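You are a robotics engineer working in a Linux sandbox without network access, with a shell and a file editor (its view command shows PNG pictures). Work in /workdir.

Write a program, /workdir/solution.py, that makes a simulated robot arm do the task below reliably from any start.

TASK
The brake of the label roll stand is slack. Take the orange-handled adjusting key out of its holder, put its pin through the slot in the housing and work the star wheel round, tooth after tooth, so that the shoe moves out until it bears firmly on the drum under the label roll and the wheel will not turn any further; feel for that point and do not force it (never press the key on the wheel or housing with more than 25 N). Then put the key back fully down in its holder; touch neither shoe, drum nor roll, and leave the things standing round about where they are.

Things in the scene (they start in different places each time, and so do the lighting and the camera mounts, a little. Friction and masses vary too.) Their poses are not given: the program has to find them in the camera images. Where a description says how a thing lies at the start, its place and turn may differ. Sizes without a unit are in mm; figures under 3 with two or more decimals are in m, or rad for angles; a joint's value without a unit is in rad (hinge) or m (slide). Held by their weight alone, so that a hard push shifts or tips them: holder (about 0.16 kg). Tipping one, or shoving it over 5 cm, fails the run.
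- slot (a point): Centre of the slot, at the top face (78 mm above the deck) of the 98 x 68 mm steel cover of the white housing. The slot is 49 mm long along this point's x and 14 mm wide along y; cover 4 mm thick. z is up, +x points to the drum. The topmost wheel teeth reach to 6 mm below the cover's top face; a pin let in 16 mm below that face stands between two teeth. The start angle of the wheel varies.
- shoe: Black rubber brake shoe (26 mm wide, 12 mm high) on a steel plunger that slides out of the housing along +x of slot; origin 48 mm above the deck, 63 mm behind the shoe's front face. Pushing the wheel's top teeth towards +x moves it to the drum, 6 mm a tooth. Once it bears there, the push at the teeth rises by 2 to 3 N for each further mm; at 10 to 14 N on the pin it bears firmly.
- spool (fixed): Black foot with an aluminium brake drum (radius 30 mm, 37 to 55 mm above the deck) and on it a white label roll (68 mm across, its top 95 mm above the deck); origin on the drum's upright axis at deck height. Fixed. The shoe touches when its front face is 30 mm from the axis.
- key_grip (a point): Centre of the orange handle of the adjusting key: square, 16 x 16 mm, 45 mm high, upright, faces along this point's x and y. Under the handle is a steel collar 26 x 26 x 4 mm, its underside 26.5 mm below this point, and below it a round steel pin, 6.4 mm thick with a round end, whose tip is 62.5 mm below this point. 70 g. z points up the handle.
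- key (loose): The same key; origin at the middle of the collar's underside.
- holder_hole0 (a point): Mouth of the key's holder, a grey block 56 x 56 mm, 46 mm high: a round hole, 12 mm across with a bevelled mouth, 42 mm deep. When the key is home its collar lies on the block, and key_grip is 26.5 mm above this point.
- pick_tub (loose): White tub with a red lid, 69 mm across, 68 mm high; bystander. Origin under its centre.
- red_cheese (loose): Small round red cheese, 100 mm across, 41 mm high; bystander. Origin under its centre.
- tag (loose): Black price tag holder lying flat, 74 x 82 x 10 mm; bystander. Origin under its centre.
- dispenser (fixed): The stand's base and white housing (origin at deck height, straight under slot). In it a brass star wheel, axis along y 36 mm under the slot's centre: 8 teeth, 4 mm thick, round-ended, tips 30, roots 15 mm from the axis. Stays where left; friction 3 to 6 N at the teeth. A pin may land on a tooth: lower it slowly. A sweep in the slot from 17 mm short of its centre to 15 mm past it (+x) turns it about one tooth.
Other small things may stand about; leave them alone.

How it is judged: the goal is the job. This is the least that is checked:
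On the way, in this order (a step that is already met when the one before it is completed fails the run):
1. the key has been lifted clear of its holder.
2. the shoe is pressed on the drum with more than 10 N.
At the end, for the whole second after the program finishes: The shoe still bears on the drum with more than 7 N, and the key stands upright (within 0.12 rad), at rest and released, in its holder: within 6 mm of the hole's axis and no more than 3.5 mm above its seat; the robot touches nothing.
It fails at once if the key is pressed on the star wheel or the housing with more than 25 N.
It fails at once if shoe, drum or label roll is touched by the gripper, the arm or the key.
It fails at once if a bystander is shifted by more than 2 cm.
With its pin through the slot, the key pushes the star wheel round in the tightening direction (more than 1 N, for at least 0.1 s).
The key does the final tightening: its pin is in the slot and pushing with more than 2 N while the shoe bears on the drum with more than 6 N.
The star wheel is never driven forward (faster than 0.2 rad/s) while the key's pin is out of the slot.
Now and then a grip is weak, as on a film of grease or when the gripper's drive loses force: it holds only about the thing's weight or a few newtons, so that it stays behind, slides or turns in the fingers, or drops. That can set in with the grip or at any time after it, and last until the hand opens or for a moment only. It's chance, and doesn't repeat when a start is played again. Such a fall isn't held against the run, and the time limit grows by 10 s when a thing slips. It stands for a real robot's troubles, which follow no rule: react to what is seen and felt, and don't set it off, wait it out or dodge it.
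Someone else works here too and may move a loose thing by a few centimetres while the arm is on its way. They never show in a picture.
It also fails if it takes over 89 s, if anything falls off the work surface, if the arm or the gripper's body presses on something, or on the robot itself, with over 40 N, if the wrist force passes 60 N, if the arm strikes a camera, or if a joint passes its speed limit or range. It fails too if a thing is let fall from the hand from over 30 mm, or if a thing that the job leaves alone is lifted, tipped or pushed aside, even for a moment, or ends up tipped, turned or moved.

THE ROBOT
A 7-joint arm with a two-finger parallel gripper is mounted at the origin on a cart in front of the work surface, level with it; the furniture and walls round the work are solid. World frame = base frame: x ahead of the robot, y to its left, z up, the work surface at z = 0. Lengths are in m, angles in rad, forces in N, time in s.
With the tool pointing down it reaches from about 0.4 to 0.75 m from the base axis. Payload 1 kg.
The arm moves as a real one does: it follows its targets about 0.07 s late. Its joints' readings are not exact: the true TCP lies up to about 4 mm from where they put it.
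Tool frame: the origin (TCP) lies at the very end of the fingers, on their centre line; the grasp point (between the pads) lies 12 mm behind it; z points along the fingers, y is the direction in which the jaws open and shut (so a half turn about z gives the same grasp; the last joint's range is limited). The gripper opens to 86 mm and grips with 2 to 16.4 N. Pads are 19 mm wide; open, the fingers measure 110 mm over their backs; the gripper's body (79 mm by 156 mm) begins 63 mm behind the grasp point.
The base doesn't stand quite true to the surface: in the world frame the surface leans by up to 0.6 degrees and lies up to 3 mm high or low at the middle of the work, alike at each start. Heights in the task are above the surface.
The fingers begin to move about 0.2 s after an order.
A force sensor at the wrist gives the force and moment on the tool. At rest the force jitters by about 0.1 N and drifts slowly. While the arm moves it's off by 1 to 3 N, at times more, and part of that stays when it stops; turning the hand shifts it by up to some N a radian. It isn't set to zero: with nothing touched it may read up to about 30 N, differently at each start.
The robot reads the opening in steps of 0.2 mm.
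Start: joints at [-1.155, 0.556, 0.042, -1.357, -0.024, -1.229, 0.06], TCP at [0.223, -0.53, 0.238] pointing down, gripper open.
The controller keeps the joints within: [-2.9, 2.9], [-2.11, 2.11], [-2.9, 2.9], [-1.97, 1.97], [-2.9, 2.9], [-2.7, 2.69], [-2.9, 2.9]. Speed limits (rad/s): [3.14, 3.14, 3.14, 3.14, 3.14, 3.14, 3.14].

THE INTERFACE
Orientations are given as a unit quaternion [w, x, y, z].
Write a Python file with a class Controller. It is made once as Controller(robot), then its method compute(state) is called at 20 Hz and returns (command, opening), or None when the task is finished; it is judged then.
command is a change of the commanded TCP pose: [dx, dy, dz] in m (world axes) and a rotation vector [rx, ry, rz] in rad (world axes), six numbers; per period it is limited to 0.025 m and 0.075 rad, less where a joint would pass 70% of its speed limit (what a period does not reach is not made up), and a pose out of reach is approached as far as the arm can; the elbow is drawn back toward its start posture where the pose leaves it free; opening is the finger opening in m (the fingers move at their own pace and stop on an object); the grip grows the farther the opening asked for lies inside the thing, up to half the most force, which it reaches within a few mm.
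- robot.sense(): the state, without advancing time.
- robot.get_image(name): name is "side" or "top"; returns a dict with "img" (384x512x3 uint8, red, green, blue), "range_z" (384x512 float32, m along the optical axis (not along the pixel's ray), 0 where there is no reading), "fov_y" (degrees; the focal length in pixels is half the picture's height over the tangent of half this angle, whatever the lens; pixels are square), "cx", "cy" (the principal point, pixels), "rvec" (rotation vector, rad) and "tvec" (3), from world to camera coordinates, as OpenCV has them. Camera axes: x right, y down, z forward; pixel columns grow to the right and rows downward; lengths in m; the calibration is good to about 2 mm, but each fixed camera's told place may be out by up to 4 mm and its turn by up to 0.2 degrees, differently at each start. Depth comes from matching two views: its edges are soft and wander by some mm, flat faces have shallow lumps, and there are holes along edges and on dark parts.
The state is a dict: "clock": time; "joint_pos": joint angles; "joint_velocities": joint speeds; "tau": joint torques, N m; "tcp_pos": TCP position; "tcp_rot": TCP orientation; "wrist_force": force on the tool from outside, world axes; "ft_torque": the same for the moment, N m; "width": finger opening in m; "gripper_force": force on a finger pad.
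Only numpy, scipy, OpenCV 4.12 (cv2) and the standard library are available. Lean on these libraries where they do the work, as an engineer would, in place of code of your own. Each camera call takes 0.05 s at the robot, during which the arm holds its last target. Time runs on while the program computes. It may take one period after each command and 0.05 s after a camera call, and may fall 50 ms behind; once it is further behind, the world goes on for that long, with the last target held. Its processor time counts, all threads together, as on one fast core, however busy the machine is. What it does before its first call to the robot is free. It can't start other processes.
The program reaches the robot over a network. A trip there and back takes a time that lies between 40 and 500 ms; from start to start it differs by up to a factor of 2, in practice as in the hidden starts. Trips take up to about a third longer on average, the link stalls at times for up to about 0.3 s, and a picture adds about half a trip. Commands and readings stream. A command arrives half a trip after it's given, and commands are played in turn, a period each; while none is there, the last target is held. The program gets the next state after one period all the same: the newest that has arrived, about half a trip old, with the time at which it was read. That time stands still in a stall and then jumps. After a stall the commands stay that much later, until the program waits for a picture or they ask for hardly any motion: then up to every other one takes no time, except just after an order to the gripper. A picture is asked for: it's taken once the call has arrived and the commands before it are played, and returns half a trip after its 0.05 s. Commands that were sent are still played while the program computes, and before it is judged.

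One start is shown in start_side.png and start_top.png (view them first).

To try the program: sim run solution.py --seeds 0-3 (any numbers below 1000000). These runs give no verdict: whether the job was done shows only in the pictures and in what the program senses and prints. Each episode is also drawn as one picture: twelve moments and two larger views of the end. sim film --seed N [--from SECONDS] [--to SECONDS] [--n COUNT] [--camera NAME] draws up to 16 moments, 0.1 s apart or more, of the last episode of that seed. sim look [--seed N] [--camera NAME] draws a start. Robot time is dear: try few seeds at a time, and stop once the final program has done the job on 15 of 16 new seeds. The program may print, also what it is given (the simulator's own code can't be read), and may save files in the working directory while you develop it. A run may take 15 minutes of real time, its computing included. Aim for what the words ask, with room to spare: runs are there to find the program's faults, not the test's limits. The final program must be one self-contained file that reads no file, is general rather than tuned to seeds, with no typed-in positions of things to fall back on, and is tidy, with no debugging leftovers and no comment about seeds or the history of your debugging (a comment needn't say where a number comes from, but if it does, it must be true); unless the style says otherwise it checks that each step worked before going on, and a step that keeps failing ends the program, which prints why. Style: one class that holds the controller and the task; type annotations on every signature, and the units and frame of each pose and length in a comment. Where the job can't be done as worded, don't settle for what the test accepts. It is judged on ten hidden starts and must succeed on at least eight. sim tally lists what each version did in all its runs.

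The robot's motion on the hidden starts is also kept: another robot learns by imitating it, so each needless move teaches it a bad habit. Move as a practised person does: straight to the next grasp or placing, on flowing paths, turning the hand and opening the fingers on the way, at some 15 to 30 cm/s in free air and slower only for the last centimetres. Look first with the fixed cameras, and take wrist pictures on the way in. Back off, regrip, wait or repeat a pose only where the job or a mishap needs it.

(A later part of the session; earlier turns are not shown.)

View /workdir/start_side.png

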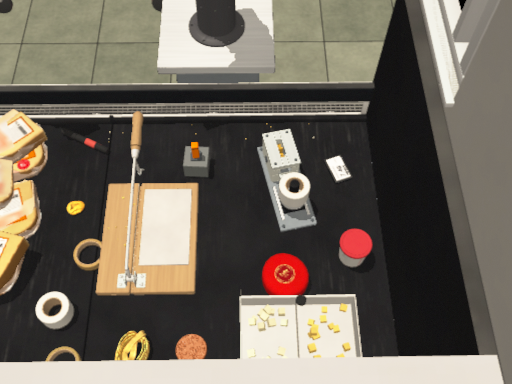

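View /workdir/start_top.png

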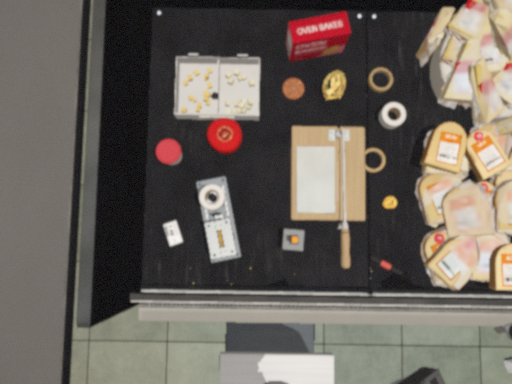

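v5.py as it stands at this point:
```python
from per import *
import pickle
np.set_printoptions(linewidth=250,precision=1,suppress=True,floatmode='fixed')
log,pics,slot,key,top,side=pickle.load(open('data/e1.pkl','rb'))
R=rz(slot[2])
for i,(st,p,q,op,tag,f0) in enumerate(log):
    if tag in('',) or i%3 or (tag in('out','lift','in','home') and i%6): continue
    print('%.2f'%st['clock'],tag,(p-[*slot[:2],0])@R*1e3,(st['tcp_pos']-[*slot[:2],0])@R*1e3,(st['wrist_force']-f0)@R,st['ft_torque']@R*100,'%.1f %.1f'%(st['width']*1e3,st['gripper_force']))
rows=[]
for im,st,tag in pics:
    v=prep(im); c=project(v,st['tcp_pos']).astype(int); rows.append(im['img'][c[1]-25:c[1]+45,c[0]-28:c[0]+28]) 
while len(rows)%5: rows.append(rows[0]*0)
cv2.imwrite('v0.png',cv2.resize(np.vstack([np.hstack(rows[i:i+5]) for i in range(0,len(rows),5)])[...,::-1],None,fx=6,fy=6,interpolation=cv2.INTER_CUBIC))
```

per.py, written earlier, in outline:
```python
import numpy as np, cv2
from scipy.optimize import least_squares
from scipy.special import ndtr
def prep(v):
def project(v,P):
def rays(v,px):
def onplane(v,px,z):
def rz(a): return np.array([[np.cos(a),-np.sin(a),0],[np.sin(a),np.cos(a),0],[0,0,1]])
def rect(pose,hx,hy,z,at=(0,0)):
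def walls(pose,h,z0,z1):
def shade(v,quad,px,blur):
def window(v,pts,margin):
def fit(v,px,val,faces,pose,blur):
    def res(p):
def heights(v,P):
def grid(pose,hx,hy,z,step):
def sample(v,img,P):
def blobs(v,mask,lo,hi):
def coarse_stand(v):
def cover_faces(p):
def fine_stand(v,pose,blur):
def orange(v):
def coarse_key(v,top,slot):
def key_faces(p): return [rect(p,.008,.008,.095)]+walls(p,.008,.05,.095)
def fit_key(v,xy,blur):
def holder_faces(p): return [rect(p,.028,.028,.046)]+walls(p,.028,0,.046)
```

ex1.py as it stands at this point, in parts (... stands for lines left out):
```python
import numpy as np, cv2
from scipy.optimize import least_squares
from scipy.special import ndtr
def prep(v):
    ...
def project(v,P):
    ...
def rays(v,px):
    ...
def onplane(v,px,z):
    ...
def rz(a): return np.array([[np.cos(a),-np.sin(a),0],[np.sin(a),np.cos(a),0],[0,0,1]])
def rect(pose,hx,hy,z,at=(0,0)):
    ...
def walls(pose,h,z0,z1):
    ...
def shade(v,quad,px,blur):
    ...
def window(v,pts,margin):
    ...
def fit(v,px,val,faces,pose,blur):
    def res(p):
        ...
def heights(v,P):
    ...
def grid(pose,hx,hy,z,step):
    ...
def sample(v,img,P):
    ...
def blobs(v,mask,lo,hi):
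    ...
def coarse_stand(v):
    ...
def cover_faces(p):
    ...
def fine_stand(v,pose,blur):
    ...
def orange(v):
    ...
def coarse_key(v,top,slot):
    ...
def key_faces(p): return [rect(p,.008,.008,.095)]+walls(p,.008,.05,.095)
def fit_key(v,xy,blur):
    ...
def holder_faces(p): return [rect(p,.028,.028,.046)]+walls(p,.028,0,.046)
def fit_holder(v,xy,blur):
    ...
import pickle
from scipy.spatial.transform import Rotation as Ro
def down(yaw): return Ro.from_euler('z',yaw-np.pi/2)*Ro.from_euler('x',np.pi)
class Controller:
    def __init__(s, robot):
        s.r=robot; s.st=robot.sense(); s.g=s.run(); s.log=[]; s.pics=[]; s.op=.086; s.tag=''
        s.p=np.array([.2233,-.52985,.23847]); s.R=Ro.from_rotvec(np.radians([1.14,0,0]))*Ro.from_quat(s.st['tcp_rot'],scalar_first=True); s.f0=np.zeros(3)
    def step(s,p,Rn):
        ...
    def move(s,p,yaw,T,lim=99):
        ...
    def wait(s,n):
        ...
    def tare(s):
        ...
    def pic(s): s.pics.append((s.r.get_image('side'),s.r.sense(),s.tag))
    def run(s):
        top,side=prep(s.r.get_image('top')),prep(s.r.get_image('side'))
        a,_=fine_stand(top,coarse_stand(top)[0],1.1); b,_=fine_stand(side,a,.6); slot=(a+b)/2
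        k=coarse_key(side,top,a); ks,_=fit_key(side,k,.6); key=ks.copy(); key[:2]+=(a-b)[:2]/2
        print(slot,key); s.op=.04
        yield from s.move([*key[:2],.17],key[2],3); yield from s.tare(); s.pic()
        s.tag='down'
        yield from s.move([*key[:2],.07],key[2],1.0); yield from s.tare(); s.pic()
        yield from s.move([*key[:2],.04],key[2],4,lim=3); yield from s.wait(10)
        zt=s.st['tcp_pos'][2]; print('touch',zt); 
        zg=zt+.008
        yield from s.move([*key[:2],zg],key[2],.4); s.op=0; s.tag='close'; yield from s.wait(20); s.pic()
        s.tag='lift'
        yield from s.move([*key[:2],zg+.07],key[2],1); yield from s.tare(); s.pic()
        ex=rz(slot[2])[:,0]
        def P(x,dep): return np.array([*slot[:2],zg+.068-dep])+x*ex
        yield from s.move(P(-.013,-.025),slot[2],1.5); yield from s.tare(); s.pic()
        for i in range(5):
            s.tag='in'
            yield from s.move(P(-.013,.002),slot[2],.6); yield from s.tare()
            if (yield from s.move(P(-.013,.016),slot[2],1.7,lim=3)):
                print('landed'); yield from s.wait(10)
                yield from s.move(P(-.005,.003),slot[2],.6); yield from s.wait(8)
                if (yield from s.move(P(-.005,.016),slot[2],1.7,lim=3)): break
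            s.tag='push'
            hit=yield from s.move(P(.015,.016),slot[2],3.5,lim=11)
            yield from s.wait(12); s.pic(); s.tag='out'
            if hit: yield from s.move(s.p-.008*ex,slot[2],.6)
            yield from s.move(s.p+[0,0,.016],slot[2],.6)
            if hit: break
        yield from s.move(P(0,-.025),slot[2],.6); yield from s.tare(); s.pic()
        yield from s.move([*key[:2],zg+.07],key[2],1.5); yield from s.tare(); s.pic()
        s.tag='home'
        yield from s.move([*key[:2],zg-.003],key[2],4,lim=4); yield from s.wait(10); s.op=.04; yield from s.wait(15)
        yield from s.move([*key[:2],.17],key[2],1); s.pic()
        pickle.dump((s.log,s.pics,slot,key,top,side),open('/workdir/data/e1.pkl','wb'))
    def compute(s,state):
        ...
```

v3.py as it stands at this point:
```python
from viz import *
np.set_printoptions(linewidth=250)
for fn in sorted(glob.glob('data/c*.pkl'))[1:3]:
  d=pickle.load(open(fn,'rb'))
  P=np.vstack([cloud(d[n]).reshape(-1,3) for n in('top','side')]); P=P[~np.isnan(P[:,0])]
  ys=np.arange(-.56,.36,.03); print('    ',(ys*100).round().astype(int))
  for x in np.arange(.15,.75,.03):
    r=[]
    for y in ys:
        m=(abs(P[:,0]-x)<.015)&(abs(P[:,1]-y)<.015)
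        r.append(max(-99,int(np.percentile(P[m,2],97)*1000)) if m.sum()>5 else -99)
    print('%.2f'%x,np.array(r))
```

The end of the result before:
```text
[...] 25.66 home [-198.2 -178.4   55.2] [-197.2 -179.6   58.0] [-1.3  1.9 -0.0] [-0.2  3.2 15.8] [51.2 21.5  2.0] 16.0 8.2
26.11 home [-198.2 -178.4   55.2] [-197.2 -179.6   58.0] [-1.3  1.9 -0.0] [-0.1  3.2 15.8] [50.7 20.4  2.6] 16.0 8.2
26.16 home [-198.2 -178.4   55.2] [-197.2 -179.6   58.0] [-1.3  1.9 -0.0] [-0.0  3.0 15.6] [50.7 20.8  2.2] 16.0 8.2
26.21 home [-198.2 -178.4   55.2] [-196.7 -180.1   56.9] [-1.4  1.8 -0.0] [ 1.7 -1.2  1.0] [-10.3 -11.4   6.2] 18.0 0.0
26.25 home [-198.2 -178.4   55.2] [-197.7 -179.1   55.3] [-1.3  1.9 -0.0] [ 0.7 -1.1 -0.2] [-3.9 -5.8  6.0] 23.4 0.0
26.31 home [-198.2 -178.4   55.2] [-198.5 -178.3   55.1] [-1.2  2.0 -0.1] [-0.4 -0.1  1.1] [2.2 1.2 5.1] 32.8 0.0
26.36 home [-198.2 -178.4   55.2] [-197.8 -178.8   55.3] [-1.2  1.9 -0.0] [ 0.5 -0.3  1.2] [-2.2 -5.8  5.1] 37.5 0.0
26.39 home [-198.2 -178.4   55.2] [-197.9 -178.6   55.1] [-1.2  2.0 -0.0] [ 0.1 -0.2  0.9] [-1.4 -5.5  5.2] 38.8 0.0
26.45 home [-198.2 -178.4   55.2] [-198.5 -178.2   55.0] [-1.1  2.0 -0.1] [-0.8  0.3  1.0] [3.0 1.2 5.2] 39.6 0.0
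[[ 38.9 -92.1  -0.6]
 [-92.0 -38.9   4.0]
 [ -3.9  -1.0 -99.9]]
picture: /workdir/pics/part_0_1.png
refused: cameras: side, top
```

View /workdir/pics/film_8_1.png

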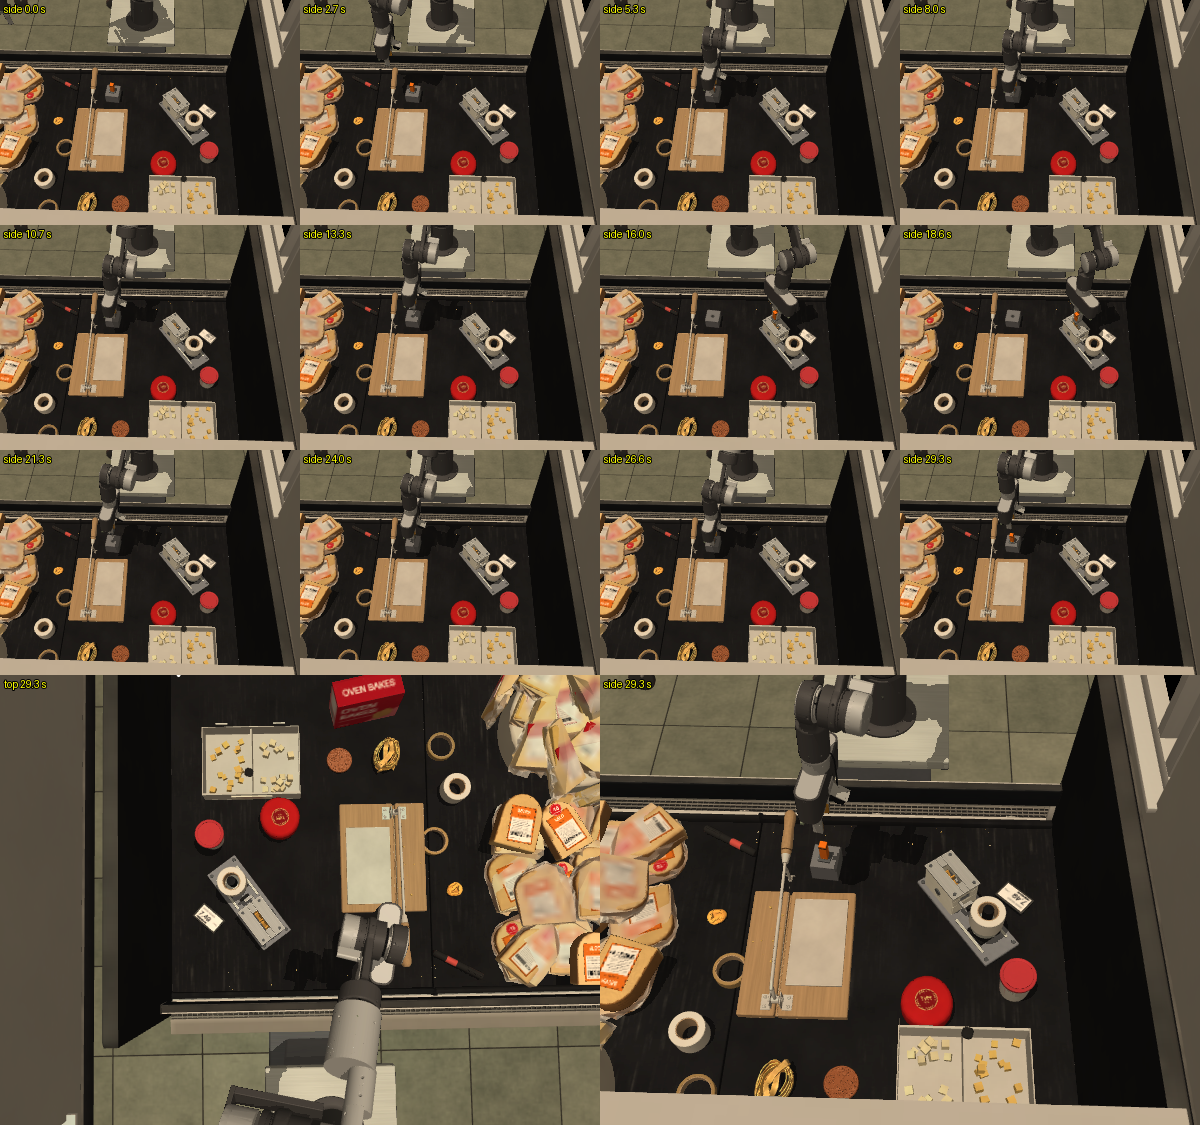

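```bash
cd /workdir; python - <<'E'
s=open('ex1.py').read()
s=s.replace("s.R=Ro.from_rotvec(np.radians([1.14,0,0]))*Ro.from_quat(s.st['tcp_rot'],scalar_first=True)","m=Ro.from_quat(s.st['tcp_rot'],scalar_first=True).as_matrix(); s.R=down(np.arctan2(m[1,1],m[0,1]))")
a=s.index("            s.tag='in'"); b=s.index("            yield from s.wait(12)")
s=s[:a]+'''            s.tag='in'
            yield from s.move(P(-.015,.000),slot[2],.6); yield from s.tare()
            x,d=-.015,0; s.tag='push'; hit=False
            while x<.015:
                f=(s.st['wrist_force']-s.f0)@rz(slot[2])
                if np.linalg.norm(f)>12: hit=True; break
                if d<.016 and f[2]<3: d+=.0004
                if d>.009 or f[2]>2: x+=.0004
                yield from s.step(P(x,d),s.R)
'''+s[b:]
s=s.replace("zg=zt+.008","zg=zt+.006").replace("[*key[:2],zg-.003],key[2],4","[*key[:2],zg+.01],key[2],2,lim=4); yield from s.move([*key[:2],zg-.003],key[2],2")
open('ex1.py','w').write(s)
E
sim run ex1.py --seeds 1; sed -i 's/if tag in(.,) or i%3/XX/; s/^    if tag in.*/    if tag in("","down","lift") or i%4 or (tag in("out","in","home") and i%8): continue/' v5.py; python v5.py
cat > t2.py <<'E'
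from per import *
import pickle,glob
np.set_printoptions(precision=2,suppress=True)
for fn in sorted(glob.glob('data/c*.pkl')):
    d=pickle.load(open(fn,'rb')); o=[]
    for n in('top','side'):
        v=prep(d[n]); P=grid((.55,.05,0),.16,.33,0,.006).reshape(-1,3)
        h=heights(v,P); A=np.c_[P[:,0]-.47,P[:,1]-.05,np.ones(len(P))]
        m=abs(h-np.nanpercentile(h,30))<.012
        for i in range(4):
            c=np.linalg.lstsq(A[m],h[m],rcond=None)[0]; m=abs(h-A@c)<.006
        o+=[c*[57.3,57.3,1e3]]
    print(*o)
E
python t2.py
```

View /workdir/v0.png

```text
seed 1: ran (61.1 s, 0.23 s of it while the program computed)
  peaks (forces smoothed over 0.04 s; joint_speed as a share of its limit): {'wrist_N': 11.95, 'joint_speed': 0.28}
  printed:
        [   7.91646338  452.04398821 -103.76876517   17.2732943   921.79921388
     -162.75121715   17.84050675  775.53706411  108.78783743]
    [0.50821977 0.16028823 0.62836746] [ 0.45279852 -0.10053108 -0.1634761 ]
    touch 0.04656014899940777
seed 1 drawn, picture: /workdir/pics/film_9_1.png
1 run
10.07 close [-198.2 -178.4   52.6] [-198.9 -177.9   49.6] [ 0.3 -0.5  0.1] [-2.7  4.0 -3.2] 39.9 0.0
10.28 close [-198.2 -178.4   52.6] [-198.5 -178.2   51.4] [ 0.2 -0.6 -0.3] [-3.6  4.6 -4.0] 37.9 0.0
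10.48 close [-198.2 -178.4   52.6] [-198.2 -178.4   52.2] [ 0.4 -0.2 -0.8] [-0.4  4.7 -4.0] 16.0 8.2
10.68 close [-198.2 -178.4   52.6] [-198.2 -178.3   52.4] [ 0.1 -0.1 -1.1] [-2.0  4.8 -4.0] 16.0 8.2
10.88 close [-198.2 -178.4   52.6] [-198.2 -178.4   52.6] [ 0.4 -0.1 -1.2] [-1.6  4.0 -4.3] 16.0 8.2
15.15 in [-14.0  -0.0 133.1] [-13.6   0.0 145.1] [-0.5 -0.6  0.5] [-4.0  4.0  2.5] 16.0 8.2
15.53 in [-15.0   0.0 120.6] [-14.6  -0.0 122.5] [-0.2  0.1 -0.5] [-3.5  6.4  1.8] 16.0 8.2
15.95 push [-15.0   0.0 119.8] [-15.6   0.2 120.6] [-0.3 -0.2  0.4] [-3.5  4.9  3.0] 16.0 8.2
16.16 push [-15.0   0.0 118.2] [-16.7   0.5 119.5] [ 0.1 -0.2  0.4] [-3.9  2.7  1.9] 16.0 8.2
16.36 push [-15.0   0.0 116.6] [-16.0   0.3 118.1] [ 0.1 -0.3  0.3] [-4.6  2.7  2.3] 16.0 8.2
16.56 push [-15.0   0.0 115.0] [-15.4   0.1 116.8] [ 0.0 -0.2 -0.0] [-3.5  3.9  3.0] 16.0 8.2
16.75 push [-15.0   0.0 113.4] [-15.1   0.0 115.4] [-0.2  0.1  0.7] [-2.9  4.1  3.3] 16.0 8.2
16.95 push [-15.0   0.0 111.8] [-15.0   0.0 113.9] [-0.2 -0.2  0.5] [-3.3  4.1  2.0] 16.0 8.2
17.16 push [-13.4   0.0 110.2] [-15.3  -0.1 112.5] [-0.3  0.1  2.2] [-0.4 17.1  1.4] 16.0 8.2
17.35 push [-11.8   0.0 109.0] [-16.0  -0.5 110.8] [-2.4 -0.4  2.3] [-4.3 64.9  1.2] 16.0 8.2
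17.52 push [-10.2  -0.0 107.4] [-15.1   0.1 108.5] [-2.9 -0.5  1.2] [-3.5 81.2  1.1] 16.6 8.2
17.76 push [ -8.6  -0.0 105.8] [-12.4   0.0 107.2] [-3.9  0.1  1.3] [ -4.5 101.0   0.3] 17.3 8.3
17.95 push [ -7.0   0.0 104.2] [ -9.4  -0.0 106.2] [-3.7 -0.1  1.2] [-4.8 92.3  0.7] 17.1 8.2
18.15 push [ -5.4  -0.0 104.2] [ -7.4   0.1 104.7] [-3.5 -0.4  1.2] [-3.9 87.3  0.6] 17.1 8.1
18.35 push [ -3.8  -0.0 104.2] [ -5.3   0.0 104.1] [-3.4 -0.3  1.3] [-0.4 85.5  0.2] 16.9 8.1
18.54 push [ -2.2   0.0 104.2] [ -3.7   0.0 104.2] [-3.6  0.0  1.3] [-0.3 82.3  0.4] 16.9 8.1
18.75 push [ -0.6   0.0 104.2] [ -2.7  -0.1 104.1] [-3.6 -0.4  1.3] [-0.8 87.6  0.3] 16.9 8.2
18.95 push [  1.0   0.0 104.2] [ -1.5  -0.1 104.1] [-3.9 -0.6  1.2] [-1.1 96.7  0.6] 16.9 8.3
19.16 push [  2.6  -0.0 104.2] [  0.3  -0.1 104.1] [-4.5 -0.4  1.5] [ -2.2 100.8   0.5] 17.3 8.3
19.35 push [  4.2   0.0 104.2] [  1.9  -0.0 104.1] [-3.9 -0.3  1.3] [ -1.7 102.6  -0.4] 17.5 8.3
19.55 push [  5.8  -0.0 104.2] [  3.5  -0.0 104.1] [-4.1 -0.4  1.2] [ -3.1 102.9  -1.0] 17.7 8.3
19.75 push [  7.4  -0.0 104.2] [  5.1   0.0 104.1] [-4.6 -0.4  1.1] [ -3.3 104.3   1.0] 18.0 8.3
19.95 push [  9.0   0.0 104.2] [  6.7   0.0 104.1] [-4.3 -0.3  0.9] [ -3.0 104.6   0.6] 18.6 8.3
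20.15 push [ 10.6  -0.0 104.2] [  8.3   0.0 104.1] [-4.4 -0.1  0.7] [ -4.1 105.4   0.1] 19.1 8.4
20.35 push [ 12.2   0.0 104.2] [ 10.0   0.0 104.1] [-4.2 -0.3  0.6] [ -4.3 106.2  -0.8] 19.3 8.4
20.56 push [ 13.8  -0.0 104.2] [ 11.9  -0.0 104.3] [-4.3 -0.6  1.2] [ -3.8 103.8   0.1] 19.3 8.4
20.76 push [ 15.4  -0.0 104.2] [ 13.7  -0.1 104.4] [-4.4 -0.5  1.9] [-4.2 99.5  0.8] 19.3 8.3
20.96 push [ 15.4  -0.0 104.2] [ 15.4  -0.1 104.4] [-3.8 -0.3  1.6] [-4.6 95.5  0.3] 19.3 8.2
21.13 push [ 15.4  -0.0 104.2] [ 15.9   0.2 104.3] [-3.8 -0.4  1.9] [-5.1 92.2  0.5] 19.0 8.2
21.35 push [ 15.4  -0.0 104.2] [ 16.0  -0.2 104.5] [-3.3 -0.1  2.0] [-2.7 82.1  0.0] 17.1 8.2
21.76 out [ 15.4  -0.0 107.5] [ 16.1   0.0 104.6] [-2.4 -0.0  2.2] [-1.9 66.1 -0.1] 16.6 8.2
22.16 out [ 15.4  -0.0 120.2] [ 16.4   0.6 113.8] [ 0.5 -0.2  0.4] [-3.2  4.7  1.9] 16.0 8.2
22.56 in [ -8.6   0.0 120.5] [ 13.2  -0.4 121.8] [ 1.5 -0.4  1.0] [-3.1 -3.3  3.1] 16.0 8.2
22.95 in [-15.0   0.0 120.6] [-14.4   1.1 121.3] [ 0.5 -0.0  0.8] [-2.4  5.5  1.8] 16.0 8.2
23.35 push [-15.0   0.0 119.0] [-14.9  -0.1 121.3] [-0.3 -0.5 -0.0] [-2.7  5.7  1.5] 16.0 8.2
23.54 push [-15.0   0.0 117.4] [-14.1  -0.4 121.4] [ 0.1 -0.3 -0.1] [-3.7  3.8  1.6] 16.0 8.2
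23.75 push [-15.0   0.0 115.8] [-14.7  -0.5 119.1] [-0.2 -0.5 -0.2] [-2.4  4.8  1.9] 16.0 8.2
23.93 push [-15.0   0.0 114.2] [-15.0  -0.6 116.6] [ 0.1 -0.6 -0.3] [-3.6  4.0  1.9] 16.0 8.2
24.14 push [-15.0   0.0 112.6] [-15.2  -0.8 114.6] [-0.1 -0.1 -0.2] [-2.9  4.5  2.2] 16.0 8.2
24.36 push [-14.2  -0.0 111.0] [-15.3  -1.1 112.8] [-0.2 -0.5 -0.2] [-3.4  3.3  2.2] 16.0 8.2
24.55 push [-12.6   0.0 109.4] [-15.1  -0.6 111.1] [ 0.3 -0.6 -0.3] [-3.6  3.1  2.7] 16.0 8.2
24.75 push [-11.0   0.0 107.8] [-15.3   0.3 108.5] [ 0.5 -0.4 -0.5] [-3.2  2.8  1.8] 16.0 8.2
24.95 push [ -9.4   0.0 106.2] [-12.8  -0.0 107.4] [ 0.4 -0.5 -0.4] [-4.8  2.6  1.4] 16.0 8.2
25.15 push [ -7.8   0.0 104.6] [-10.5  -0.4 106.2] [ 0.3 -0.6  0.1] [-3.3  3.1  1.5] 16.0 8.2
25.35 push [ -6.2  -0.0 104.2] [ -8.7  -0.7 104.8] [-0.1 -0.5 -0.2] [-3.1  4.0  2.3] 16.0 8.2
25.56 push [ -4.6   0.0 104.2] [ -6.8  -1.1 104.2] [-0.2 -0.8 -0.4] [-4.2 15.5  0.9] 16.0 8.2
25.76 push [ -3.0  -0.0 104.2] [ -6.5  -0.9 103.9] [-1.9 -0.9  0.1] [-8.3 47.6 -0.1] 16.0 8.2
25.95 push [ -1.4   0.0 104.2] [ -5.4   0.0 103.6] [-3.0 -0.3  0.8] [-2.4 79.4 -0.9] 16.2 8.2
26.16 push [  0.2  -0.0 104.2] [ -2.9   0.0 103.9] [-4.2 -0.5  0.6] [-2.5 91.0  0.4] 16.7 8.3
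26.36 push [  1.8   0.0 104.2] [ -0.7  -0.0 104.0] [-3.9 -0.5  0.6] [-1.5 98.2 -1.1] 17.1 8.3
26.55 push [  3.4   0.0 104.2] [  1.1   0.0 104.1] [-4.6 -0.7  0.8] [ -2.0 101.6  -0.8] 17.3 8.3
26.75 push [  5.0  -0.0 104.2] [  2.8   0.0 104.1] [-4.6 -0.5  0.9] [ -2.0 103.0  -1.0] 17.7 8.3
26.96 push [  6.6   0.0 104.2] [  4.6   0.0 104.0] [-4.5 -0.4  0.6] [ -2.5 103.7  -0.9] 18.0 8.3
27.16 push [  8.2  -0.0 104.2] [  5.6  -0.0 104.1] [-4.3 -0.7  0.2] [ -3.1 103.9  -0.5] 18.2 8.3
27.35 push [  9.8   0.0 104.2] [  7.2  -0.0 104.1] [-4.5 -0.5  0.4] [ -3.9 104.5  -1.0] 18.8 8.3
27.55 push [ 11.4  -0.0 104.2] [  8.9  -0.0 104.1] [-4.6 -0.7  0.3] [ -3.6 106.3  -1.2] 19.1 8.4
27.73 push [ 13.0  -0.0 104.2] [ 10.5  -0.1 104.2] [-4.5 -0.5  0.7] [ -4.4 105.5  -1.2] 19.3 8.4
27.96 push [ 14.6   0.0 104.2] [ 12.6  -0.1 104.4] [-4.0 -0.4  1.2] [ -5.9 100.7  -1.8] 19.3 8.3
28.15 push [ 15.4  -0.0 104.2] [ 14.2  -0.2 104.4] [-3.5 -0.6  1.3] [-8.1 95.4 -1.3] 19.1 8.2
28.35 push [ 15.4  -0.0 104.2] [ 15.6   0.5 104.2] [-3.9 -0.2  1.8] [ 8.6 99.9 -2.9] 18.6 8.3
28.55 push [ 15.4  -0.0 104.2] [ 15.6   0.5 104.2] [-4.3 -0.1  1.6] [10.4 99.0 -2.2] 18.6 8.3
29.18 out [ 15.4  -0.0 112.2] [ 15.6   0.5 104.2] [-3.9  0.3  1.8] [12.7 98.8 -2.7] 18.6 8.3
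29.58 in [ 14.3  -0.0 120.2] [ 19.0   0.6 119.1] [ 0.1 -1.2 -0.1] [-1.6  5.2  1.7] 16.0 8.2
29.99 in [-13.9   0.0 120.5] [  4.9   2.2 120.8] [ 0.9 -0.2 -0.6] [-0.5  1.9  2.7] 16.0 8.2
30.38 in [-15.0   0.0 120.6] [-14.5   0.0 121.2] [ 0.3 -0.2 -0.1] [-3.2  3.7  1.6] 16.0 8.2
30.58 push [-15.0   0.0 119.8] [-14.6  -0.3 121.3] [ 0.1 -0.0  0.2] [-2.7  2.4  1.9] 16.0 8.2
30.77 push [-15.0   0.0 118.2] [-14.7  -0.5 121.3] [-0.5  0.5 -0.2] [-1.0  4.6  1.0] 16.0 8.2
30.98 push [-15.0   0.0 116.6] [-14.4  -0.6 120.8] [-0.3 -0.1  0.6] [4.6 4.5 1.4] 16.0 8.2
31.18 push [-15.0   0.0 115.0] [-15.1  -0.7 117.6] [-0.4  0.3  0.2] [2.8 3.4 2.5] 16.0 8.2
31.37 push [-15.0   0.0 113.4] [-15.2  -0.7 115.5] [-0.5  0.1  0.4] [1.3 4.5 2.4] 16.0 8.2
31.58 push [-15.0   0.0 111.8] [-15.3  -0.8 113.6] [-0.9 -0.1  0.2] [0.4 4.0 3.3] 16.0 8.2
31.77 push [-13.4   0.0 110.2] [-15.1  -0.3 112.0] [-0.7 -0.1  0.0] [-2.9  3.7  2.7] 16.0 8.2
31.99 push [-11.8   0.0 108.6] [-15.2   0.2 109.5] [-0.7  0.1  0.1] [-3.4  4.6  2.3] 16.0 8.2
32.19 push [-10.2  -0.0 107.0] [-14.8   0.3 107.4] [-1.1 -0.0  0.0] [-3.5  4.7  3.4] 16.0 8.2
32.38 push [ -8.6  -0.0 105.4] [-11.6  -0.5 106.9] [-0.5  0.1  0.1] [-2.7  3.3  2.3] 16.0 8.2
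32.58 push [ -7.0   0.0 104.2] [-11.2  -0.9 105.2] [-2.4  0.1  0.4] [-2.3 38.8  2.1] 16.0 8.2
32.79 push [ -5.4  -0.0 104.2] [-10.3  -1.0 103.6] [-4.1  0.1  0.9] [-4.6 77.5 -0.3] 16.0 8.2
32.99 push [ -3.8  -0.0 104.2] [ -7.7  -0.2 103.8] [-5.4  0.2  1.7] [ -2.3 104.7  -0.5] 16.9 8.3
33.19 push [ -2.2   0.0 104.2] [ -5.0  -0.1 104.0] [-5.7  0.0  1.9] [ -1.2 116.6  -1.3] 18.2 8.4
33.38 push [ -0.6   0.0 104.2] [ -3.2  -0.3 104.0] [-6.1 -0.1  2.0] [ -1.4 121.7  -1.2] 19.1 8.5
33.58 push [  1.0   0.0 104.2] [ -1.8  -0.3 104.0] [-6.2  0.2  2.3] [ -1.6 123.7  -1.4] 20.1 8.5
33.77 push [  2.6  -0.0 104.2] [ -0.4  -0.3 104.0] [-6.0  0.1  2.3] [ -1.7 129.6  -1.7] 20.8 8.7
33.98 push [  4.2   0.0 104.2] [  0.3  -0.4 103.9] [-7.0 -0.1  2.8] [ -1.6 148.4  -3.1] 20.8 9.1
34.17 push [  5.8  -0.0 104.2] [  0.8  -0.5 103.8] [-7.6 -0.1  3.1] [ -0.8 165.2  -3.9] 21.0 9.4
34.38 push [  7.4  -0.0 104.2] [  1.5  -0.5 103.6] [-8.8 -0.1  3.8] [ -0.4 183.9  -4.0] 21.2 9.9
34.58 push [  9.0   0.0 104.2] [  2.7  -0.6 103.4] [-8.8 -0.0  4.0] [ -1.0 188.0  -3.0] 21.7 10.0
34.79 push [ 10.6  -0.0 104.2] [  4.1  -0.7 103.5] [-8.9 -0.1  3.8] [ -1.5 194.6  -4.1] 22.6 10.3
34.98 push [ 12.2   0.0 104.2] [  5.5  -0.8 103.5] [-9.0 -0.2  4.3] [ -3.2 196.0  -4.0] 23.6 10.3
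35.18 push [ 13.8  -0.0 104.2] [  7.4  -0.8 103.5] [-8.9  0.1  4.2] [ -4.4 193.7  -3.7] 24.8 10.0
35.38 push [ 15.4  -0.0 104.2] [  8.7  -0.8 103.5] [-9.2  0.2  4.2] [ -2.5 199.6  -3.7] 25.6 10.3
35.58 push [ 15.4  -0.0 104.2] [  9.9  -0.9 103.4] [-9.6  0.1  4.4] [ -2.9 207.3  -4.4] 26.3 10.6
35.79 push [ 15.4  -0.0 104.2] [ 10.5  -1.0 103.5] [-9.2 -0.0  4.5] [ -5.4 199.9  -3.6] 26.7 10.5
35.99 push [ 15.4  -0.0 104.2] [ 10.5  -0.9 103.4] [-9.2 -0.1  4.5] [ -7.2 202.3  -3.1] 26.7 10.6
36.61 out [ 15.4  -0.0 116.8] [ 10.3  -0.8 103.6] [-8.5 -0.4  1.9] [-18.2 178.2  -2.9] 26.7 9.6
37.01 in [  9.0  -0.0 120.2] [ 19.4  -0.1 117.0] [ 0.5 -1.3 -1.0] [ -8.9 -11.9   2.5] 16.0 11.0
37.40 in [-15.0   0.0 120.6] [ -2.3   2.8 120.8] [-0.0  0.7  1.4] [  1.9 -14.0   3.3] 16.0 8.2
37.80 in [-15.0   0.0 120.6] [-14.7   0.7 120.8] [-0.3 -0.1  0.2] [-2.6  2.7  2.7] 16.0 8.2
38.00 push [-15.0   0.0 119.0] [-15.0   0.1 120.9] [0.0 0.2 0.1] [-3.4  4.5  2.5] 16.0 8.2
38.22 push [-15.0   0.0 117.4] [-14.3   0.0 120.9] [-0.1  0.2 -0.0] [2.9 5.4 1.8] 16.0 8.2
38.40 push [-15.0   0.0 115.8] [-13.7  -0.1 120.3] [-0.2  0.1  0.3] [8.8 3.4 2.5] 16.0 8.2
38.61 push [-15.0   0.0 114.2] [-14.7  -0.4 116.8] [0.0 0.3 0.1] [3.8 2.7 1.5] 16.0 8.2
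38.80 push [-15.0   0.0 112.6] [-15.0  -0.5 114.7] [ 0.1 -0.1  0.6] [-0.5  2.8  1.8] 16.0 8.2
38.92 push [-14.2  -0.0 111.0] [-15.1  -0.5 113.7] [-0.2  0.1  0.2] [-2.8  3.3  1.6] 16.0 8.2
39.22 push [-12.6   0.0 109.4] [-15.2  -0.5 112.1] [-0.1  0.4  0.6] [-3.3  3.7  1.6] 16.0 8.2
39.39 push [-11.0   0.0 107.8] [-14.7  -0.7 111.5] [-0.1  0.3  0.6] [-3.1  0.8  2.6] 16.0 8.2
39.61 push [ -9.4   0.0 106.2] [-15.5  -0.4 108.4] [ 0.2 -0.1  0.4] [-2.9  3.3  2.1] 16.0 8.2
39.82 push [ -7.8   0.0 104.6] [-13.0  -1.2 107.3] [-0.3  0.5  0.2] [-1.4  2.7  2.3] 16.0 8.2
40.02 push [ -6.2  -0.0 104.2] [-11.0  -1.0 106.1] [-0.8 -0.1 -0.2] [-3.8 13.8  1.9] 16.0 8.2
40.22 push [ -4.6   0.0 104.2] [-10.8  -1.2 104.7] [-2.8  0.5  2.8] [-0.2 64.6  1.4] 16.0 8.2
40.41 push [ -3.0  -0.0 104.2] [ -9.9  -1.1 104.1] [-5.4 -0.4  4.7] [-17.2 121.5  -1.0] 16.0 8.3
40.60 push [ -1.4   0.0 104.2] [ -8.3  -1.0 103.6] [-5.6 -0.1  4.1] [-11.1 135.4  -2.3] 16.6 8.5
40.82 push [  0.2  -0.0 104.2] [ -7.1  -0.9 103.4] [-6.3 -0.1  4.0] [-12.5 147.4  -2.1] 17.1 8.7
41.01 push [  1.8   0.0 104.2] [ -6.0  -0.9 103.2] [-6.3 -0.1  4.1] [-11.7 155.2  -3.3] 17.7 8.8
41.22 push [  3.4   0.0 104.2] [ -4.7  -0.8 103.2] [-6.9 -0.4  4.3] [-10.1 162.3  -2.9] 18.0 8.9
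41.41 push [  5.0  -0.0 104.2] [ -3.5  -0.8 103.1] [-7.6  0.2  4.7] [ -8.7 168.5  -2.6] 18.6 9.1
41.61 push [  6.6   0.0 104.2] [ -2.2  -0.8 103.1] [-7.8  0.2  4.9] [ -7.5 173.8  -3.0] 19.3 9.3
41.82 push [  8.2  -0.0 104.2] [ -0.8  -0.7 103.1] [-8.3  0.1  5.3] [ -7.9 180.5  -2.7] 19.9 9.5
42.00 push [  9.8   0.0 104.2] [  0.4  -0.8 103.1] [-8.0  0.3  5.6] [ -6.2 185.9  -2.6] 20.4 9.6
42.20 push [ 11.4  -0.0 104.2] [  1.7  -0.8 103.1] [-8.6  0.3  6.0] [ -4.8 191.2  -3.3] 21.2 9.8
42.41 push [ 13.0  -0.0 104.2] [  3.2  -0.7 103.1] [-8.8  0.6  6.1] [ -3.3 196.6  -3.1] 21.9 10.1
42.60 push [ 14.6   0.0 104.2] [  4.6  -0.7 103.1] [-8.8  0.7  6.0] [ -2.9 200.8  -2.1] 22.8 10.3
42.81 push [ 15.4  -0.0 104.2] [  6.0  -0.6 103.1] [-9.1  0.2  5.8] [ -3.5 207.1  -2.4] 23.6 10.6
43.00 push [ 15.4  -0.0 104.2] [  7.4  -0.6 103.0] [-9.4  0.4  6.3] [ -0.5 210.2  -2.8] 24.5 10.9
43.21 push [ 15.4  -0.0 104.2] [ 10.3  -0.0 102.9] [-7.3  1.0  4.9] [  3.6 172.3  -2.3] 26.3 9.5
43.63 out [ 15.4  -0.0 104.7] [ 10.3   0.0 102.9] [-7.4  0.6  4.8] [  1.3 174.5  -2.7] 26.5 9.5
44.02 out [ 15.4  -0.0 119.6] [  9.8   0.4 103.8] [-5.4 -0.4  0.8] [-14.0 122.1  -0.8] 25.9 8.1
44.43 in [  0.2  -0.0 120.4] [ 14.6   1.2 118.4] [-4.1  1.0  0.1] [16.9 94.4 -2.5] 25.9 8.0
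44.83 in [-15.0   0.0 120.6] [ -8.6   1.5 121.8] [ 0.3 -0.6 -0.0] [-2.0 -0.6  1.9] 16.0 8.2
45.23 push [-15.0   0.0 119.8] [-13.7   0.9 120.8] [-0.0  0.6  0.0] [23.9 -0.5  2.7] 16.0 8.2
45.42 push [-15.0   0.0 118.2] [-13.9   0.6 120.8] [0.4 0.8 0.1] [34.2 -2.8  2.2] 16.0 8.2
45.63 push [-15.0   0.0 116.6] [-15.0   0.4 120.3] [-0.2  1.2 -0.1] [40.6  6.6  2.6] 16.0 8.2
45.83 push [-15.0   0.0 115.0] [-14.5   0.0 118.5] [-0.0  0.9  0.0] [36.6  3.2  2.2] 16.0 8.2
46.04 push [-15.0   0.0 113.4] [-15.0  -0.3 115.6] [-0.2  1.0  0.1] [34.5  3.2  3.4] 16.0 8.2
46.22 push [-15.0   0.0 111.8] [-15.0  -0.4 113.9] [-0.2  1.0  0.1] [26.4  4.3  2.6] 16.0 8.2
46.44 push [-13.4   0.0 110.2] [-15.1  -0.5 112.0] [-0.2  0.9  0.2] [22.8  3.2  2.0] 16.0 8.2
46.63 push [-11.8   0.0 108.6] [-15.3  -0.7 109.8] [-0.5  0.1 -0.2] [14.4  2.9  2.6] 16.0 8.2
46.84 push [-10.2  -0.0 107.0] [-15.3  -0.9 107.6] [-0.1 -0.1 -0.2] [10.0  6.5  1.7] 16.0 8.2
47.03 push [ -8.6  -0.0 105.4] [-12.5  -1.2 106.8] [-0.5  1.3  0.3] [32.2  9.6  2.2] 16.0 8.2
47.22 push [ -7.0   0.0 104.2] [-10.6  -1.3 105.6] [-0.7  1.9  0.2] [45.6 10.3  2.0] 16.0 8.2
47.43 push [ -5.4  -0.0 104.2] [ -9.7  -1.4 104.6] [-3.6  0.8  4.8] [24.7 77.8 -0.1] 16.0 8.2
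47.62 push [ -3.8  -0.0 104.2] [ -9.1  -1.2 104.1] [-5.6  0.5  5.4] [ 13.9 125.0  -1.4] 16.0 8.3
47.82 push [ -2.2   0.0 104.2] [ -7.7  -1.1 103.7] [-5.4  0.4  4.9] [ 17.2 134.1  -1.9] 16.6 8.5
48.03 push [ -0.6   0.0 104.2] [ -6.6  -1.0 103.5] [-6.0  0.7  5.3] [ 17.8 145.1  -2.8] 16.9 8.7
48.23 push [  1.0   0.0 104.2] [ -5.7  -1.0 103.3] [-6.2  0.6  4.9] [ 18.5 152.9  -3.7] 17.3 8.8
48.43 push [  2.6  -0.0 104.2] [ -4.5  -1.0 103.1] [-6.7  0.8  4.6] [ 18.1 160.3  -4.2] 17.8 9.0
48.63 push [  4.2   0.0 104.2] [ -3.4  -1.0 103.0] [-7.5  1.0  4.7] [ 17.7 168.0  -2.9] 18.4 9.2
48.83 push [  5.8  -0.0 104.2] [ -2.3  -1.1 102.9] [-7.4  0.9  4.8] [ 18.6 174.7  -3.3] 19.1 9.3
49.03 push [  7.4  -0.0 104.2] [ -1.1  -1.1 102.9] [-8.1  0.7  5.4] [ 19.0 183.3  -3.3] 19.7 9.5
49.23 push [  9.0   0.0 104.2] [  0.2  -1.1 102.9] [-8.0  0.9  5.7] [ 20.7 187.8  -3.8] 20.4 9.6
49.42 push [ 10.6  -0.0 104.2] [  1.5  -1.1 102.8] [-8.4  0.5  5.5] [ 19.7 193.3  -4.0] 21.0 9.8
49.64 push [ 12.2   0.0 104.2] [  3.1  -1.0 102.8] [-9.0  0.8  5.9] [ 22.1 196.5  -3.3] 21.9 10.0
49.84 push [ 13.8  -0.0 104.2] [  4.4  -1.0 102.7] [-8.7  0.6  6.0] [ 22.0 203.5  -4.1] 22.6 10.3
50.03 push [ 15.4  -0.0 104.2] [  5.7  -0.9 102.7] [-8.8  1.2  5.8] [ 21.7 207.0  -3.6] 23.6 10.5
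50.23 push [ 15.4  -0.0 104.2] [  7.0  -0.9 102.6] [-9.3  1.0  6.1] [ 23.1 211.3  -3.4] 24.3 10.8
50.42 push [ 15.4  -0.0 104.2] [  8.6  -0.7 102.5] [-7.8  1.1  4.8] [ 23.1 180.0  -2.0] 25.4 9.8
50.64 push [ 15.4  -0.0 104.2] [  8.6  -0.6 102.5] [-7.8  1.0  4.8] [ 17.0 183.0  -2.4] 25.4 9.8
51.05 out [ 15.4  -0.0 107.5] [  8.6  -0.6 102.5] [-7.7  0.9  5.0] [ 18.5 182.9  -2.1] 25.4 9.9
51.45 out [ 15.4  -0.0 120.2] [  9.5  -0.3 108.1] [-5.3  0.0  0.4] [  7.4 117.9  -2.5] 25.0 8.3
51.86 out [  3.2  -0.0 140.2] [ 13.6   0.6 121.4] [-3.8  0.2  0.7] [27.1 71.4 -2.6] 24.8 7.2
52.26 out [  0.0   0.0 145.6] [  2.8   0.7 147.2] [-0.6 -1.0  0.3] [-6.4  7.1  2.6] 16.0 8.2
52.88 out [ -3.8  -3.4 145.1] [  0.1  -0.0 146.2] [-0.1  0.0  0.0] [-3.2  3.9  2.7] 16.0 8.2
53.27 out [-62.9 -56.6 138.3] [-21.9 -18.5 141.6] [0.3 0.6 0.1] [ 2.4 -0.9  1.8] 16.0 8.2
53.68 out [-156.6 -141.0  127.4] [-110.5  -99.3  133.3] [ 2.2 -0.6  0.4] [-2.4  4.4 -0.6] 16.0 8.2
54.08 out [-197.6 -177.9  122.6] [-174.6 -159.0  128.1] [ 2.7  0.9 -0.5] [ 13.5 -18.9  -2.4] 16.0 8.2
54.48 out [-198.2 -178.4  122.6] [-198.2 -177.9  122.8] [ 0.6 -0.1 -0.1] [-0.3  4.3 -3.8] 16.0 8.2
55.12 home [-198.2 -178.4  113.6] [-197.4 -179.8  121.1] [ 0.3 -0.2  0.7] [-4.7  1.0 -3.6] 16.0 8.2
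55.53 home [-198.2 -178.4  101.6] [-198.4 -178.8  107.8] [ 0.2 -0.3 -0.0] [-1.7  4.0 -3.7] 16.0 8.2
55.92 home [-198.2 -178.4   89.6] [-197.8 -178.3   96.1] [0.7 0.4 0.2] [ 6.5 -4.2 -3.2] 16.0 8.2
56.33 home [-198.2 -178.4   77.6] [-198.0 -178.4   84.0] [0.2 0.2 0.3] [ 6.9 -3.5 -4.2] 16.0 8.2
56.73 home [-198.2 -178.4   65.6] [-198.1 -178.5   72.0] [ 0.7  0.3 -0.0] [ 7.8 -3.7 -3.9] 16.0 8.2
57.12 home [-198.2 -178.4   61.6] [-198.7 -180.0   63.7] [-1.0  0.6  8.6] [25.9 26.3 -3.7] 16.0 8.2
57.52 home [-198.2 -178.4   61.6] [-198.9 -180.3   63.5] [-1.0  0.8  9.5] [20.7 31.5 -3.3] 16.0 8.2
57.92 home [-198.2 -178.4   61.6] [-198.1 -179.7   62.0] [ 0.6 -0.0  0.4] [-5.1  2.0 -1.9] 22.1 0.0
58.33 home [-198.2 -178.4   62.5] [-198.3 -178.9   61.5] [0.5 0.1 0.9] [-2.6  4.2 -3.3] 39.9 0.0
58.72 home [-198.2 -178.4  115.8] [-201.4 -172.6   67.5] [ 0.1 -0.7  0.1] [ 4.0  8.5 -4.7] 39.9 0.0
59.13 home [-198.2 -178.4  169.1] [-198.7 -175.2  145.3] [ 0.2 -0.0  1.8] [-2.7  4.2 -4.0] 39.9 0.0
[-0.55  0.48  1.31] [-0.5   0.72  7.13]
[-0.27  0.52  0.86] [-0.38  0.53  6.24]
[-0.7   0.26  2.76] [-0.4   0.15  7.04]
[-0.37  0.45  8.55] [-1.02  0.61  6.98]
[-0.41  0.28 -3.93] [-0.12  0.45 -5.9 ]
[-0.17  0.49 -3.97] [-0.4   0.44  7.67]
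```

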